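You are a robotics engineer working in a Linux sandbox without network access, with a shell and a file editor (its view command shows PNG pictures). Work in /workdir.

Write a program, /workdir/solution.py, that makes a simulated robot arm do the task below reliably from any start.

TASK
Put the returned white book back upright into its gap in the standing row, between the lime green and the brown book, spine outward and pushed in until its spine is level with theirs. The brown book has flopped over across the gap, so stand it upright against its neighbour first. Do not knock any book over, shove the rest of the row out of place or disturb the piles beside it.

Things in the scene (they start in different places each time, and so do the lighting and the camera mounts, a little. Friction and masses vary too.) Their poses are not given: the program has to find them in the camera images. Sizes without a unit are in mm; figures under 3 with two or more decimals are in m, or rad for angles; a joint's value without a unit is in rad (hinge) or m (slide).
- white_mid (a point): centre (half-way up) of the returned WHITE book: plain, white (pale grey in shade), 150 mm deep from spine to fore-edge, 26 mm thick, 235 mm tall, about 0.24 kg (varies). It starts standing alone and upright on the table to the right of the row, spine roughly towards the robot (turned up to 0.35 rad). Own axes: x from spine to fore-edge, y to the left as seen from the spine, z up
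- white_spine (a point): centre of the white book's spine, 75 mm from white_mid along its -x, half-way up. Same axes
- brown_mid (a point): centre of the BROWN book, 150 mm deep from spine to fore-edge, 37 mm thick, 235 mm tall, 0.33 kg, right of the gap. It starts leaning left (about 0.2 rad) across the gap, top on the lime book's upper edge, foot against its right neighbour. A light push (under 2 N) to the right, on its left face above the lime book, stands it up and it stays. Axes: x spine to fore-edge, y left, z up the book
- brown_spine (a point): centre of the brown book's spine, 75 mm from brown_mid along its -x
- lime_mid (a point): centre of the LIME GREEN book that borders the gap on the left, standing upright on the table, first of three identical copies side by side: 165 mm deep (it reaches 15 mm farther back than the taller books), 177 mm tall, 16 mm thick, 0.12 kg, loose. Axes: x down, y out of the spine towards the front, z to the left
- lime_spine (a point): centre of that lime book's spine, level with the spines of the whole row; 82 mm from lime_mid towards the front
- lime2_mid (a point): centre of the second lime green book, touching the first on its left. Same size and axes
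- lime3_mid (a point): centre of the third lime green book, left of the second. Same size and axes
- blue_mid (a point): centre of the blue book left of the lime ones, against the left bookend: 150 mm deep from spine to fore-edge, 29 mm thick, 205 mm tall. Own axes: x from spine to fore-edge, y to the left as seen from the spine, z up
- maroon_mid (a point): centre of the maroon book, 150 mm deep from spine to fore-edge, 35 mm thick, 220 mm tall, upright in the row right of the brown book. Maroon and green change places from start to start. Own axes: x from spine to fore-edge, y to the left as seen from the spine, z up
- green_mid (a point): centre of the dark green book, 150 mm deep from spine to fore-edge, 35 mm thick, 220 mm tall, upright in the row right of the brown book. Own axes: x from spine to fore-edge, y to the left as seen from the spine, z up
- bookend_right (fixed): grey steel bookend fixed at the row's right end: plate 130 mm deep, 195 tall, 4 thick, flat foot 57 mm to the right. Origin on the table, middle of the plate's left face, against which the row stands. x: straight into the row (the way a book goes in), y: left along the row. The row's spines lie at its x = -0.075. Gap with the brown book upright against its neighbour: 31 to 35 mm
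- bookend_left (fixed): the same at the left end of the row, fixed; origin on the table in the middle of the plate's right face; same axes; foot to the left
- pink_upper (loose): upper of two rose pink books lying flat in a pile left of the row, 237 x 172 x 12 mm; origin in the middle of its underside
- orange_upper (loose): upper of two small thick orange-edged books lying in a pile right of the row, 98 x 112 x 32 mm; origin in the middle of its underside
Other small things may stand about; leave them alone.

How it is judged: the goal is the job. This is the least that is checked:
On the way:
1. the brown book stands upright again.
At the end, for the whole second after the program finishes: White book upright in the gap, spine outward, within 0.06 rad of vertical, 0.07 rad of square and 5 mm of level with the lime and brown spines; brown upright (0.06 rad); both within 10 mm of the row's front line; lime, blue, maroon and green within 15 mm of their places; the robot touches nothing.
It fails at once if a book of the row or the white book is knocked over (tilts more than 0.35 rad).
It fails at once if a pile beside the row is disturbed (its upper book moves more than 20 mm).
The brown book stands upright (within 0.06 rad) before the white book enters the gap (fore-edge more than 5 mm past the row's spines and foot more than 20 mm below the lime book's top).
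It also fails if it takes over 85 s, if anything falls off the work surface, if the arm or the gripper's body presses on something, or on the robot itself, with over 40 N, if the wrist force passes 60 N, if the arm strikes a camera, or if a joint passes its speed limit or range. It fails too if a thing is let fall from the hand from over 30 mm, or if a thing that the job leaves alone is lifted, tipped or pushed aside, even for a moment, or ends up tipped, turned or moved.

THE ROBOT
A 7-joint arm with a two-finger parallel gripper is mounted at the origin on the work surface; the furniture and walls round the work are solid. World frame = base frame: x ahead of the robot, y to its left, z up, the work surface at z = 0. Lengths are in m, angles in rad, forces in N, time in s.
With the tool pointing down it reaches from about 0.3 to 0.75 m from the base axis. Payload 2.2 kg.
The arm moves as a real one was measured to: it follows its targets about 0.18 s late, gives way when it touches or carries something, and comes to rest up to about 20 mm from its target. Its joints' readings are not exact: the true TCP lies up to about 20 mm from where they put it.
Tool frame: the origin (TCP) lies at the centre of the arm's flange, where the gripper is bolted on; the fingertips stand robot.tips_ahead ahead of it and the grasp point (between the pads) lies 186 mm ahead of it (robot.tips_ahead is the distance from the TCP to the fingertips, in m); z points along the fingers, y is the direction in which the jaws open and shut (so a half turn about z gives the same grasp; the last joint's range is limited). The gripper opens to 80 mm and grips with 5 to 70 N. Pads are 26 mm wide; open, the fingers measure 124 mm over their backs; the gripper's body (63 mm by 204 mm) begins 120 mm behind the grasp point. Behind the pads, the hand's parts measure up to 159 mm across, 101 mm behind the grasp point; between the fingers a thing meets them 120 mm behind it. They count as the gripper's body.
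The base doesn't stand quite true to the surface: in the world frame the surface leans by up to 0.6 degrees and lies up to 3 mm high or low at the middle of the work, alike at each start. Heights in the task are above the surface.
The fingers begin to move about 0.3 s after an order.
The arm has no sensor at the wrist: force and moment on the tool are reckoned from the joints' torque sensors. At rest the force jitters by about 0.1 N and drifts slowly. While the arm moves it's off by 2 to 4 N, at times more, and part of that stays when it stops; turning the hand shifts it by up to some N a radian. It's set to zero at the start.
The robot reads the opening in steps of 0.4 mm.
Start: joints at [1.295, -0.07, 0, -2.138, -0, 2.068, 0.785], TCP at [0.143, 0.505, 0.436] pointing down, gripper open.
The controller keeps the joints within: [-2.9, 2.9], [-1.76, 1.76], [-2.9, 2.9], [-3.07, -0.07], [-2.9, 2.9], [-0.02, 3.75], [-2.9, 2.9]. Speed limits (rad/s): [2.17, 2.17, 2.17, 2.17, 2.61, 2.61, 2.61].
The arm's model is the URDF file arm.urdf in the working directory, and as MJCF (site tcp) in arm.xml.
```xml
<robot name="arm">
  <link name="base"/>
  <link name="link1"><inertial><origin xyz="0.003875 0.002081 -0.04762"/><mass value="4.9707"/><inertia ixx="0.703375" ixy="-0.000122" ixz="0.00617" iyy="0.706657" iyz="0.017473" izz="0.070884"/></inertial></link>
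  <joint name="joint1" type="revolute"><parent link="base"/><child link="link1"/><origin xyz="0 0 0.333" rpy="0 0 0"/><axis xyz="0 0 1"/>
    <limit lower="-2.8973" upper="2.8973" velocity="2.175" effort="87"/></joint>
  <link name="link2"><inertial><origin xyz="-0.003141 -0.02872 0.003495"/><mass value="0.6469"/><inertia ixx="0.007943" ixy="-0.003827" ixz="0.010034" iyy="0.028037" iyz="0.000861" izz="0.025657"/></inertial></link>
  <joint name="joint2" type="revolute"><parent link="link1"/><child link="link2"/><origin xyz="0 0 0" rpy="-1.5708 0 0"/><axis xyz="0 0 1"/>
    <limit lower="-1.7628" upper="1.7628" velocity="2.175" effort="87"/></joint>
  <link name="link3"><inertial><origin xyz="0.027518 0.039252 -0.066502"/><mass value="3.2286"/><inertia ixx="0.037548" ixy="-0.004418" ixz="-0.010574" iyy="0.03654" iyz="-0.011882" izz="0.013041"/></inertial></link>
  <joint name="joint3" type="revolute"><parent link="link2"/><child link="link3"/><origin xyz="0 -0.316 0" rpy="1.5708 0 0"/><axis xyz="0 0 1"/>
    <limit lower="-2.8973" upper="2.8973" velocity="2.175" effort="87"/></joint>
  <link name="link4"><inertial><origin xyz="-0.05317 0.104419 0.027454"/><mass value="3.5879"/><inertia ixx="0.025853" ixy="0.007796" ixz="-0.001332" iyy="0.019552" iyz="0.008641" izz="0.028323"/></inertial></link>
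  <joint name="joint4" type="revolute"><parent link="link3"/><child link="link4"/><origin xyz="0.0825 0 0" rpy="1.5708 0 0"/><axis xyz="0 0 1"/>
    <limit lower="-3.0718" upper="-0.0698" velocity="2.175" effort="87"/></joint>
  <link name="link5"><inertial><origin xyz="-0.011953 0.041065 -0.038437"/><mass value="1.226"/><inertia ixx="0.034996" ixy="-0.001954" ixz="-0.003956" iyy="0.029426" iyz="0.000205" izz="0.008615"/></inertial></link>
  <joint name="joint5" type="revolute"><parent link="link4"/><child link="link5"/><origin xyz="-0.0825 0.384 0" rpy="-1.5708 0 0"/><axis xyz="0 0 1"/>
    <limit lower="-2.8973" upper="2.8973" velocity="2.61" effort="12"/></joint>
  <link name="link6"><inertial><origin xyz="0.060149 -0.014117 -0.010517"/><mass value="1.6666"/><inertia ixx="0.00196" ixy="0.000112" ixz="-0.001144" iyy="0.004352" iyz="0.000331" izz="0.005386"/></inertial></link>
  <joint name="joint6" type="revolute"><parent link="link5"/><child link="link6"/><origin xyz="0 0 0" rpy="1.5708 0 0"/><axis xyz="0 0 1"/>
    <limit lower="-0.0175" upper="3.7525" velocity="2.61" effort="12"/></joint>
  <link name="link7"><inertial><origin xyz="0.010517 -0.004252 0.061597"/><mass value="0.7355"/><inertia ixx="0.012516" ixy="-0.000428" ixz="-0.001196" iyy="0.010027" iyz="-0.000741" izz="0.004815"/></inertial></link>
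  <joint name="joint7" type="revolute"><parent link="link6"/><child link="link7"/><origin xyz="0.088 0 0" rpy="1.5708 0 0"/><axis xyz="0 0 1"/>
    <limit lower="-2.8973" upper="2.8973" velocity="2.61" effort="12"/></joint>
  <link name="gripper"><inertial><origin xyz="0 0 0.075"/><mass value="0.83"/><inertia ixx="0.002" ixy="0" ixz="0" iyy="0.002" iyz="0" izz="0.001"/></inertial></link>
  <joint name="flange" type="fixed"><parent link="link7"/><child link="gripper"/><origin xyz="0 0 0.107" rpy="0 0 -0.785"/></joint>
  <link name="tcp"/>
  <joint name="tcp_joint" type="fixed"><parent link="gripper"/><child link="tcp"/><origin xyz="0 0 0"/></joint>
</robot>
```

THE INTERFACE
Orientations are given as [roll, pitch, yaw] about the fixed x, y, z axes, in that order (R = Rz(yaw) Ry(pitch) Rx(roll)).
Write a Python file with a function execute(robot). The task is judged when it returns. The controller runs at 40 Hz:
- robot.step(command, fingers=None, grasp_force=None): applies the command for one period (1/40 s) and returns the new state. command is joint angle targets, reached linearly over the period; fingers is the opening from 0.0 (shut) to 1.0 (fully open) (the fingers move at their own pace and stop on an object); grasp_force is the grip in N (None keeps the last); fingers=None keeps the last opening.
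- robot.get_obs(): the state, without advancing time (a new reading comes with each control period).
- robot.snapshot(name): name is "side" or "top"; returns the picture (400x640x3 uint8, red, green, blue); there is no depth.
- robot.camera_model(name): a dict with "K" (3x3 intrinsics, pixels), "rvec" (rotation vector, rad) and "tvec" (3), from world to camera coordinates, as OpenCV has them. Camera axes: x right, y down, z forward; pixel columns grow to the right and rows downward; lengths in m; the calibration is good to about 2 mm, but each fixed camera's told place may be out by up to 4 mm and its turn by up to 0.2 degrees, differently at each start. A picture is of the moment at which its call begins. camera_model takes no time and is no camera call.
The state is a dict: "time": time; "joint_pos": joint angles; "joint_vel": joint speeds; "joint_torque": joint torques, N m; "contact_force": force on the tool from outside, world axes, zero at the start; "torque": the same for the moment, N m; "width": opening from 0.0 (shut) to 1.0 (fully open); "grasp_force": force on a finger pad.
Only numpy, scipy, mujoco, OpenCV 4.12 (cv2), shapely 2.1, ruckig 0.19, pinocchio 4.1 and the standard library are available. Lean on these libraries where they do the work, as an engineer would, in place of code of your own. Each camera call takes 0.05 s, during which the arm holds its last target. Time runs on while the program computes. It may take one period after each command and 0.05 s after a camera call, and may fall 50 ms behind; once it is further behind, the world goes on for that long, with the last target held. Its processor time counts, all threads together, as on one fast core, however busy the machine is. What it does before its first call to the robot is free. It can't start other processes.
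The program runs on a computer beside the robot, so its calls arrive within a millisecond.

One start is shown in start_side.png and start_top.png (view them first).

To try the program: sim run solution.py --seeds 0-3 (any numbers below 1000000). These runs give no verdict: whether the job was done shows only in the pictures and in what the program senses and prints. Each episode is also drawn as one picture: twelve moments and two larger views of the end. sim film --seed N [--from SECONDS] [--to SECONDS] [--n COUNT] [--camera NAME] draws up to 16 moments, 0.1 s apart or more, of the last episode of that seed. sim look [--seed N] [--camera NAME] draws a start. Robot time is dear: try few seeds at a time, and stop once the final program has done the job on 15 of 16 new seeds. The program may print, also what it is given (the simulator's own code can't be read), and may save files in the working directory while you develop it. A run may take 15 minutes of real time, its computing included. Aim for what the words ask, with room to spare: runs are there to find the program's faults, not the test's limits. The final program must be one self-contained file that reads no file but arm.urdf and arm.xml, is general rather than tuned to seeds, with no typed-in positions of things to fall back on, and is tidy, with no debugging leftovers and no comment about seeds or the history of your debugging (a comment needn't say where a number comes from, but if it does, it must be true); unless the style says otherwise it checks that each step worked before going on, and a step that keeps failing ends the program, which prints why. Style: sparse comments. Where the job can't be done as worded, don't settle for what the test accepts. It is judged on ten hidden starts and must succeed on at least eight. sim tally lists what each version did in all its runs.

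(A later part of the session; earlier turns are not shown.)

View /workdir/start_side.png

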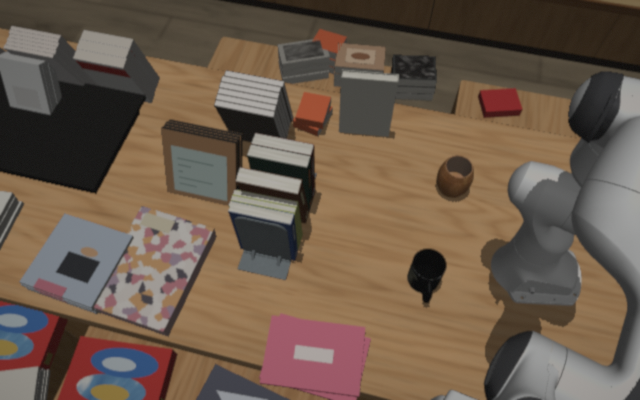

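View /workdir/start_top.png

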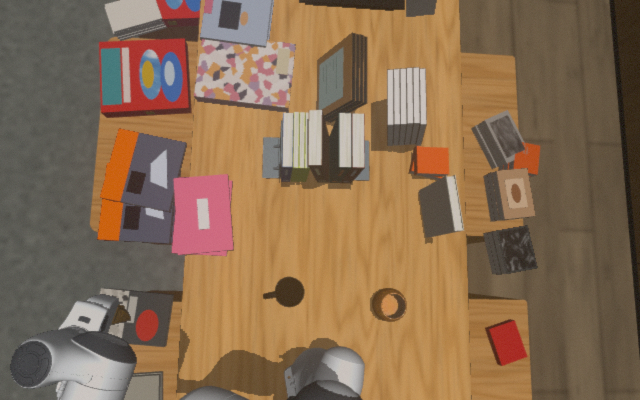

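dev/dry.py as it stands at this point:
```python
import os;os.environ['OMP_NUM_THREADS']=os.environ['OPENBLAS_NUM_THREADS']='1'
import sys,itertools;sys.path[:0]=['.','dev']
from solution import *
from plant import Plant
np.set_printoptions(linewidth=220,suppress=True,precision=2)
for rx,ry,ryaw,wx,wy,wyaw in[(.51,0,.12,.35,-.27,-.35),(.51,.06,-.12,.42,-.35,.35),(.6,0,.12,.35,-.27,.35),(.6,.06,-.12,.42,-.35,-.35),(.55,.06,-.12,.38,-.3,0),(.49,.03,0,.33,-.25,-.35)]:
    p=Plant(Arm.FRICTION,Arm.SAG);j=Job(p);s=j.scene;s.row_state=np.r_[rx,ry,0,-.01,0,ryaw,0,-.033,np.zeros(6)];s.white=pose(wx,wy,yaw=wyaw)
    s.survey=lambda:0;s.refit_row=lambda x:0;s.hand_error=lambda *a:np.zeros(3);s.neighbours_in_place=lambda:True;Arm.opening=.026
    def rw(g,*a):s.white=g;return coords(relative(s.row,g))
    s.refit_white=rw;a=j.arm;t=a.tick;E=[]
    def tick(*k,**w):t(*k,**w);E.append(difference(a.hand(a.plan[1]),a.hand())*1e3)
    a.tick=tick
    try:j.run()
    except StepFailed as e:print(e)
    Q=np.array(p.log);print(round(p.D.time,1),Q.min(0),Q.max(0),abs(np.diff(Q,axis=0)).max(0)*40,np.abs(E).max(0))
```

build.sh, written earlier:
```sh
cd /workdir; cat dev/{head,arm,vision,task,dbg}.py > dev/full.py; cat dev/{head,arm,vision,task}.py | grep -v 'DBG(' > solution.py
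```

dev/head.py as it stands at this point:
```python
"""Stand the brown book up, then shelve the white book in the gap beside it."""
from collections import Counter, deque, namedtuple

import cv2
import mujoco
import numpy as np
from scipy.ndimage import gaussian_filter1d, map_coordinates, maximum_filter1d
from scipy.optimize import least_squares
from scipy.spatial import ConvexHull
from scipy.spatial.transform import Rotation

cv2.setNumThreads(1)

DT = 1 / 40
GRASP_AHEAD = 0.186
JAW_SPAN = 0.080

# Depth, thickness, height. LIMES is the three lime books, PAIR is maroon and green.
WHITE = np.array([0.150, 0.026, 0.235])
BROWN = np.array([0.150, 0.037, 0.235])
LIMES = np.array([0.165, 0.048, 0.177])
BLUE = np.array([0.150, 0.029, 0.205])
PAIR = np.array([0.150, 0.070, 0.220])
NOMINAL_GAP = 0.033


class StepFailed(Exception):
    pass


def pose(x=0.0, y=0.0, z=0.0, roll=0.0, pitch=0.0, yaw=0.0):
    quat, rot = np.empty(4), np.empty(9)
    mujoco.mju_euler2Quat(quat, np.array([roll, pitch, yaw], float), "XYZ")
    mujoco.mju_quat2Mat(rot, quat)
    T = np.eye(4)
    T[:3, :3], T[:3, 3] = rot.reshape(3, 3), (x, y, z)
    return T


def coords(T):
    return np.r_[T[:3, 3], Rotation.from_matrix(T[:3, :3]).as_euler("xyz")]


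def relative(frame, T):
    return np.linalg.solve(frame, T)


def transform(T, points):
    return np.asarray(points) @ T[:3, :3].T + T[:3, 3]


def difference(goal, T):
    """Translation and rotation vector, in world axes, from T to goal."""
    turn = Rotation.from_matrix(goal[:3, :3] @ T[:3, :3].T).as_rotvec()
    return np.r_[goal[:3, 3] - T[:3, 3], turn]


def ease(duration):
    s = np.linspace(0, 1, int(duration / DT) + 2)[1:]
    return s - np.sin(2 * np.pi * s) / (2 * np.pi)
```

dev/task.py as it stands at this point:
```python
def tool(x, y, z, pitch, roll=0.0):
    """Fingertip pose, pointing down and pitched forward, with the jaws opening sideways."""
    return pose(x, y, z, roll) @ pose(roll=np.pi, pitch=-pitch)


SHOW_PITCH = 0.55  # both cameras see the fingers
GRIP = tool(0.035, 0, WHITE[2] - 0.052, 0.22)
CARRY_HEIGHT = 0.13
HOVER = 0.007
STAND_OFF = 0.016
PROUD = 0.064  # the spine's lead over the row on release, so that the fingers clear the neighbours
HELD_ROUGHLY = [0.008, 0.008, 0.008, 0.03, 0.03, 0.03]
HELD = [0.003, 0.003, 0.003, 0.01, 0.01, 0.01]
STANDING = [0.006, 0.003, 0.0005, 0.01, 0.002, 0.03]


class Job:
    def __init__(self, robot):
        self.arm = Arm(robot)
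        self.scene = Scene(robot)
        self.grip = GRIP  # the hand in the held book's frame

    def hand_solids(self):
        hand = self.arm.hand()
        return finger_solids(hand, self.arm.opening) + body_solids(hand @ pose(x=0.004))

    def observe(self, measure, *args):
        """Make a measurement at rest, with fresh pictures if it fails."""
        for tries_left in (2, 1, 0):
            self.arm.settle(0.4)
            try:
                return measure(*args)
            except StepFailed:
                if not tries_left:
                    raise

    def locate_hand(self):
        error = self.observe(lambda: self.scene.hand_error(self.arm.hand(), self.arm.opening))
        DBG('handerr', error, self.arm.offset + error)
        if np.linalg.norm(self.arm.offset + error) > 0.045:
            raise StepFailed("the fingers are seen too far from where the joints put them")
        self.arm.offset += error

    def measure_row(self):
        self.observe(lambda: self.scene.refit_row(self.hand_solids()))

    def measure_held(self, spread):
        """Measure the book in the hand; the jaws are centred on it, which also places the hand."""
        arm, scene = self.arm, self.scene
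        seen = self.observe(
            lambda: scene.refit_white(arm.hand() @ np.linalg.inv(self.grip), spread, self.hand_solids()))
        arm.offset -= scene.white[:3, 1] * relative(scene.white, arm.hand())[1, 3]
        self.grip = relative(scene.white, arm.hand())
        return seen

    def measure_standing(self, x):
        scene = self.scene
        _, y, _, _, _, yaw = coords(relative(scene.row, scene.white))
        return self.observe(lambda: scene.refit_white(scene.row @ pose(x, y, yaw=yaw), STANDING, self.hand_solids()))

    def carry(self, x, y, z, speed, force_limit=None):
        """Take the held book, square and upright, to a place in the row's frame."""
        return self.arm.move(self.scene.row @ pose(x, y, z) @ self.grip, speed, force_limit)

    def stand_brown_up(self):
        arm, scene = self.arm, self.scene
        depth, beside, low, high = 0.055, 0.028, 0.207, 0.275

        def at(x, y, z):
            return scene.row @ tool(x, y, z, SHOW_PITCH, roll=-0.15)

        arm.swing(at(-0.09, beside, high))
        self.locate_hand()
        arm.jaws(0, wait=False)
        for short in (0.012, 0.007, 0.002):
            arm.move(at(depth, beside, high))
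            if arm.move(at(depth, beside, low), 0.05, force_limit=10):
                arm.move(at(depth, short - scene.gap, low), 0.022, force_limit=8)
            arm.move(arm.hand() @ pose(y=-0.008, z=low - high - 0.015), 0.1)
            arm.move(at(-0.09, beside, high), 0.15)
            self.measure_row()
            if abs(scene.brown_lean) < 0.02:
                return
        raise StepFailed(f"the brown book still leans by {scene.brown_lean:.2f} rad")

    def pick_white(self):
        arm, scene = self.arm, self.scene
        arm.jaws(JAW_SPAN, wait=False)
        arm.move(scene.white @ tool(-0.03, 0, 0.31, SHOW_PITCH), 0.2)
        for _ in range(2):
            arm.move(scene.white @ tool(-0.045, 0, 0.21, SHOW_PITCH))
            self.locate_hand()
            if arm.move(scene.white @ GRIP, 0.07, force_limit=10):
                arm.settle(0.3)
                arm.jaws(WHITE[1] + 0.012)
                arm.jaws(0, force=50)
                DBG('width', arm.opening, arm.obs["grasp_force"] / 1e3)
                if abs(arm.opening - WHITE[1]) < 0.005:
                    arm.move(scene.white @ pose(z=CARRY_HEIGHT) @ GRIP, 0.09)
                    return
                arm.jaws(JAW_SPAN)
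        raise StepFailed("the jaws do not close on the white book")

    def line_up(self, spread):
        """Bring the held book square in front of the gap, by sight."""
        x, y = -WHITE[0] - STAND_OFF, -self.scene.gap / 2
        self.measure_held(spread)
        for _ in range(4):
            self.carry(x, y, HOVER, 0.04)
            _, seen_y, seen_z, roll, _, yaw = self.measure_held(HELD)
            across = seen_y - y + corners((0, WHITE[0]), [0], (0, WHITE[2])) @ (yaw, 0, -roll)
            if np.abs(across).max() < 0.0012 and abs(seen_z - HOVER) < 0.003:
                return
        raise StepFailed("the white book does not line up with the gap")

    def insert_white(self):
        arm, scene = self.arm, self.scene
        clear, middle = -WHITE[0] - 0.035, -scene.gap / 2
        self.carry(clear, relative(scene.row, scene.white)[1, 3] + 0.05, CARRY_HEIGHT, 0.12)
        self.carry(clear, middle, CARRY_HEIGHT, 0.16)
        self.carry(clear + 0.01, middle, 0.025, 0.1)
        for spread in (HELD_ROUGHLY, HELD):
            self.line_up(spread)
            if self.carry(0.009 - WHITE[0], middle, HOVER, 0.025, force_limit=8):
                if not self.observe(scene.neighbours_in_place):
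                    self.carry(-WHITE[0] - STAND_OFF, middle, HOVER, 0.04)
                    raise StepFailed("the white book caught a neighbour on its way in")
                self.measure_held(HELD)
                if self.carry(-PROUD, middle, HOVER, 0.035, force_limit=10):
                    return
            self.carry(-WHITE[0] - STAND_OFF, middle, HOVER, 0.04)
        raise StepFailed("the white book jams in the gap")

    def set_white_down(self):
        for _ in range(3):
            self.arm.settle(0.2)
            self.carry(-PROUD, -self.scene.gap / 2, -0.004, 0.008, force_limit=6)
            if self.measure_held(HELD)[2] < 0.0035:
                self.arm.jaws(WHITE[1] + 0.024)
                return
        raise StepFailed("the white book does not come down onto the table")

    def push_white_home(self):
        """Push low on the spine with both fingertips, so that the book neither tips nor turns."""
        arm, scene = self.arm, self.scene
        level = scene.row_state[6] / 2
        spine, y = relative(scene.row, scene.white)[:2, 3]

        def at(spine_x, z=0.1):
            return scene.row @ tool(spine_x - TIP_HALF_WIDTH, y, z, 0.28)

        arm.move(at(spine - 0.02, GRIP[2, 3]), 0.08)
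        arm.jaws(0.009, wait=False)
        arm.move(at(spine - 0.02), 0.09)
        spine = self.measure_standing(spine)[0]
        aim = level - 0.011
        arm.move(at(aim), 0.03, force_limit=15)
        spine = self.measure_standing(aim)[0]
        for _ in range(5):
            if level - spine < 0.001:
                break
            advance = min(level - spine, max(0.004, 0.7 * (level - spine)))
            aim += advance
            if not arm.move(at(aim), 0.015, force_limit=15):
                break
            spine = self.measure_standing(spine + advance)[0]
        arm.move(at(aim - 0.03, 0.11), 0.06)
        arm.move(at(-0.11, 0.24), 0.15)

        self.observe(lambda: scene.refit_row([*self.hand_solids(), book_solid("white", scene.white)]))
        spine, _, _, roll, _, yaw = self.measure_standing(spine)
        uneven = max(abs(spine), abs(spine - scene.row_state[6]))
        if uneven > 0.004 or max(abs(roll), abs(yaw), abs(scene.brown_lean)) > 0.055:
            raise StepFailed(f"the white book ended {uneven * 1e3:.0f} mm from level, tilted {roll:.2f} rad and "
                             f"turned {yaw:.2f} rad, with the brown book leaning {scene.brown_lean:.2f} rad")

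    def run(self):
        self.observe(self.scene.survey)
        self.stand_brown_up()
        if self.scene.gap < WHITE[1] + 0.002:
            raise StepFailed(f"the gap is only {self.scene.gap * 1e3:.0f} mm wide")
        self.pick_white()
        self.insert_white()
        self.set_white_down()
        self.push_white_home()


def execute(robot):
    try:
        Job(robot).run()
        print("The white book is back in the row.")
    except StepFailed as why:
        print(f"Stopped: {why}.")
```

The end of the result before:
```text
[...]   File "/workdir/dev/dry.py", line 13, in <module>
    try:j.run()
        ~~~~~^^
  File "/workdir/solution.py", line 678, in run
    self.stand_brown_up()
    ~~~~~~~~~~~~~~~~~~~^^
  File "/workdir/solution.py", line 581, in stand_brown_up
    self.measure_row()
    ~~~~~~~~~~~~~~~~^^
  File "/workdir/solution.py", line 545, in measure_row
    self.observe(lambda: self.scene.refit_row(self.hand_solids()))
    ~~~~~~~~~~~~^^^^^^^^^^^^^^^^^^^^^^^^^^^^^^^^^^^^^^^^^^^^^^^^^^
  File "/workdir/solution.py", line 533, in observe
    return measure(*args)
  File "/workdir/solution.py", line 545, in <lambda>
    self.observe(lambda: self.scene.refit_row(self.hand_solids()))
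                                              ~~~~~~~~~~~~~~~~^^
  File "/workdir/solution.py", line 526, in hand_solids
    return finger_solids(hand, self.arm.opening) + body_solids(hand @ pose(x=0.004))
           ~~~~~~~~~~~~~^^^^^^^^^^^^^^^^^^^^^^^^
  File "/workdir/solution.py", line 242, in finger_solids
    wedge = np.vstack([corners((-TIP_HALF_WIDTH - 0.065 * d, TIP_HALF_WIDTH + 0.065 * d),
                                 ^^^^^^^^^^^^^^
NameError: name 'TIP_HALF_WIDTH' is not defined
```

```bash
cd /workdir; sed -i 's/^GRASP_AHEAD = 0.186/TIP_HALF_WIDTH, TIP_THICKNESS = 0.011, 0.003/' dev/head.py; bash dev/build.sh; wc -l dev/{head,arm,vision,task}.py; python dev/dry.py
```

```text
   62 dev/head.py
  120 dev/arm.py
  326 dev/vision.py
  193 dev/task.py
  701 total
a pose is out of the arm's reach
14.8 [-0.54 -1.1  -0.32 -3.01 -0.34  2.07  0.37] [ 1.3  -0.06  0.21 -2.14  0.    2.98  1.01] [1.08 0.79 0.43 0.72 0.18 0.48 0.41] [1.7  1.5  1.23 3.11 2.27 2.68]
49.4 [-0.65 -0.95 -0.96 -2.91 -0.73  1.96 -0.87] [ 1.3   0.02  0.36 -1.99  0.5   2.85  1.69] [1.08 0.8  0.86 0.75 0.59 0.74 1.63] [1.62 1.99 1.49 2.51 3.32 3.18]
47.8 [-0.49 -0.87 -0.71 -2.83 -0.44  2.01 -0.69] [ 1.3   0.14  0.17 -2.14  0.22  2.94  1.07] [1.09 0.68 0.72 0.56 0.24 0.65 1.21] [1.48 1.58 0.97 2.03 3.19 2.29]
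49.0 [-0.52 -0.74 -0.52 -2.78 -0.72  2.07  0.22] [ 1.3   0.14  0.29 -2.06  0.12  2.86  1.63] [1.09 0.67 0.47 0.64 0.49 0.53 0.94] [1.48 1.54 0.89 1.78 3.01 3.2 ]
48.4 [-0.52 -0.97 -0.7  -2.9  -0.74  2.04 -0.19] [ 1.3   0.01  0.31 -2.14  0.17  2.84  1.68] [1.09 0.74 0.7  0.55 0.43 0.63 1.31] [1.46 1.9  1.1  2.42 2.63 3.02]
a pose is out of the arm's reach
14.5 [-0.49 -1.25 -0.37 -3.02 -0.55  2.07  0.5 ] [ 1.3  -0.06  0.27 -2.14  0.    2.91  1.38] [1.08 0.85 0.56 0.77 0.3  0.41 0.68] [1.77 1.46 1.21 3.26 2.58 2.33]
```

```bash
cd /workdir; python - <<'E'
s=open('dev/task.py').read()
s=s.replace("SHOW_PITCH = 0.55  # both cameras see the fingers\n","")
s=s.replace("SHOW_PITCH, roll","0.48, roll")
s=s.replace("arm.swing(at(-0.09, beside, high))","arm.swing(at(-0.085, beside, 0.25))").replace("        arm.jaws(0, wait=False)\n","        arm.jaws(0, wait=False)\n        arm.move(at(-0.06, beside, high))\n")
s=s.replace("at(-0.09, beside, high), 0.15","at(-0.07, beside, 0.31), 0.15")
s=s.replace("tool(-0.03, 0, 0.31, SHOW_PITCH)","tool(0, 0, 0.31, 0.3)").replace("tool(-0.045, 0, 0.21, SHOW_PITCH)","tool(-0.03, 0, 0.21, 0.36)")
open('dev/task.py','w').write(s)
E
bash dev/build.sh; python dev/dry.py && sim run dev/full.py --seeds 0
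```

```text
47.6 [-0.55 -0.87 -0.26 -2.92 -0.31  2.    0.09] [ 1.3  -0.06  0.15 -2.14  0.17  2.86  0.99] [1.09 0.82 0.38 0.69 0.14 0.74 0.68] [1.63 1.4  1.59 2.67 3.77 3.37]
49.5 [-0.72 -0.94 -0.62 -2.91 -0.6   1.96 -0.68] [ 1.3   0.02  0.37 -1.99  0.37  2.85  1.58] [1.09 0.8  0.68 0.68 0.53 0.74 1.45] [1.6  1.56 1.49 2.12 4.16 2.77]
47.9 [-0.51 -0.68 -0.49 -2.69 -0.36  2.01 -0.51] [ 1.3   0.14  0.18 -2.14  0.16  2.84  1.  ] [1.09 0.68 0.53 0.53 0.21 0.54 1.04] [1.61 1.24 1.03 2.03 3.12 3.08]
49.2 [-0.57 -0.6  -0.37 -2.63 -0.58  2.07  0.2 ] [ 1.3   0.14  0.31 -2.06  0.13  2.82  1.53] [1.09 0.67 0.38 0.51 0.48 0.56 0.79] [1.5  1.27 1.01 1.77 4.02 3.17]
48.5 [-0.55 -0.77 -0.5  -2.79 -0.61  2.04 -0.08] [ 1.3   0.01  0.32 -2.14  0.18  2.84  1.56] [1.09 0.74 0.55 0.52 0.44 0.63 1.1 ] [1.44 1.47 1.09 2.36 4.39 2.69]
47.5 [-0.51 -0.96 -0.32 -2.99 -0.47  1.95  0.23] [ 1.3  -0.06  0.21 -2.14  0.19  2.87  1.31] [1.08 0.87 0.48 0.74 0.25 0.81 0.57] [1.71 1.35 1.59 2.1  4.38 3.4 ]
seed 0: ran (54.77 s, 2.09 s of it while the program computed)
  peaks (forces smoothed over 0.04 s; joint_speed as a share of its limit): {'wrist_N': 4.33, 'joint_speed': 0.5}
  printed:
     0.5 match [524.  319.1 311.4 216.9 204.9 203.1]
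     0.5 match [576.6 507.6 463.4 450.9 414.5 392.6 382.  366.7 363.3 266.9 220.6]
       sup {'limes': 46, 'brown': 101, 'pair': 111, 'blue': 54, 'white': 130} 0.5 survey [ 534.8   53.9   -0.2   -9.4   -4.4  -35.5    0.1  -36.8  193.9   -1.6   -0.3  -70.8    0.2   47.8 -146.9 -339.7 -226.6   -5.2    3.7   -4.5   -0.6   -0.2    1.4] [ 375.8 -280.4    2.3   -8.1   -6.4 -262.1]
       top 0.91   side 0.86 4.3 handerr [ -2.8  -2.1 -10.1] [ -2.8  -2.1 -10.1]
       move True dF [-1.6 -1.5 -1. ] [2.5 1.9 2. ]
       move True dF [-2.5 -1.2 -2.8] [1.2 5.2 1.1]
       sup {'limes': 88, 'brown': 97, 'pair': 70, 'blue': 54} 13.7 row [534.7  52.9   0.1  -9.   -4.4 -35.1  -0.2 -35.9  16.9  -1.2  -0.4 -69.9   0.2  48.9]
       top 0.82   side 0.88 18.0 handerr [ 0.4 12.9  9.3] [-2.4 10.8 -0.8]
       move True dF [-1.8 -0.8 -1.6] [2.4 3.8 3.1]
     21.9 width 24.0 50.0
       sup {'white': 91} 28.6 white [-6.1 -5.7  2.1  8.9 13.2  0.4] [-181.   -23.5   27.3    9.4   12.8    0.5]
       sup {'white': 88} 30.3 white [ 0.  -1.6 -0.2 -4.   1.5 -1. ] [-165.9  -19.5    7.1   -3.7    1.4   -1. ]
       sup {'white': 86} 31.3 white [-0.1  0.   0.1  0.3  0.8 -0.4] [-166.4  -18.2    6.4   -0.4    2.2   -1.7]
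       move True dF [-3.4 -1.5 -2.8] [-0.1  1.8  0.4]
     33.4 neigh [856.6 855.7]
       sup {'white': 75} 34.0 white [-0.2  0.1 -0.2  0.  -1.9  0.5] [-141.4  -17.6    6.7    0.3   -1.4    1. ]
       move True dF [-1.1 -1.2 -3.3] [3.3 1.5 1. ]
       move False dF [-0.1 -1.8 -0.3] [1.9 0.6 6.6]
       sup {'white': 52} 38.9 white [-0.4  0.5  0.1 -1.5 -0.8  1.2] [-62.5 -17.5   1.8  -1.7  -4.9   1.3]
       sup {'white': 91} 42.9 white [-0.6 -1.2  0.5  0.4 -0.7  4.2] [-63.1 -18.6   0.5   0.4  -0.7   5.5]
       move True dF [-5.6 -1.8 -3.7] [-0.   1.4  0.2]
       sup {'white': 74} 46.3 white [-5.4 -0.1  0.4 -1.8 -0.6  1.8] [-16.5 -18.7   0.4  -1.8  -0.6   7.3]
       move True dF [-0.7 -1.3 -1.4] [1.1 1.3 1.4]
       sup {'white': 71} 48.1 white [-0.2  0.5  0.4 -0.9 -0.3  0.1] [ -5.2 -18.2   0.4  -0.9  -0.3   7.4]
       move True dF [-0.7 -0.4 -0.4] [1.3 2.2 1.8]
       sup {'white': 72} 49.5 white [ 0.2  0.2  0.4 -0.6 -0.3 -0.9] [ -1.1 -18.    0.4  -0.6  -0.3   6.5]
       sup {'limes': 38, 'brown': 45, 'pair': 78, 'blue': 54} 52.4 row [534.6  54.   -0.1  -8.5  -4.3 -36.8  -0.3 -36.2  87.4 -31.5  -0.1 -71.2   0.1  48. ]
       sup {'white': 61} 53.2 white [0.2 0.  0.  1.8 0.  1.1] [ -0.9 -19.1   0.    1.8   0.    9.2]
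    Stopped: the white book ended 1 mm from level, tilted 0.00 rad and turned 0.01 rad, with the brown book leaning 0.09 rad.
    data/run_7418.pkl
seed 0 drawn, picture: /workdir/pics/film_10_0.png
1 run
```

```bash
cd /workdir; cat > dev/show.py <<'E'
import pickle,sys,cv2,numpy as np
L,LOG,F=pickle.load(open(f'data/run_{sys.argv[1]}.pkl','rb'));cols=[]
for k in map(int,sys.argv[2:]):
    i,E=F[k];col=[]
    for n in('top','side'):
        m=L[i][n][1];r=L[-1]['row'];c=cv2.projectPoints(np.array([[r[0]+.0,r[1]-.02,.16]]),m['rvec'],m['tvec'],m['K'],None)[0].ravel();o=(c-80).astype(int);Z=4
        im=cv2.resize(L[i][n][0][o[1]:o[1]+160,o[0]:o[0]+160,::-1],None,fx=Z,fy=Z,interpolation=cv2.INTER_CUBIC)
        for v,b,e,P,M in E:
            if v==n:
                for p,mm in zip(P,M):cv2.circle(im,tuple(((p-o+.5)*Z).astype(int)),1,(0,255,0) if abs(mm)<.8 else (0,0,255),-1)
        col.append(im)
    cols.append(np.vstack(col))
cv2.imwrite('/tmp/a.png',np.hstack(cols))
H=[]
for d in L:
    for n,tip,amber,ends,at in d.get('hand',[]):
        im=cv2.resize(cv2.getRectSubPix(d[n][0][...,::-1].copy(),(100,100),tuple(tip)),None,fx=3,fy=3)
        cv2.drawContours(im,cv2.findContours(ends,0,1)[0],-1,(255,0,0),1,offset=at);H.append(np.vstack([im,cv2.merge([amber]*3)]))
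cv2.imwrite('/tmp/b.png',cv2.resize(np.hstack(H),None,fx=1.4,fy=1.4))
E
python dev/show.py 7418 1 4 -2
```

View /tmp/a.png

View /tmp/b.png

View /workdir/pics/film_10_0.png

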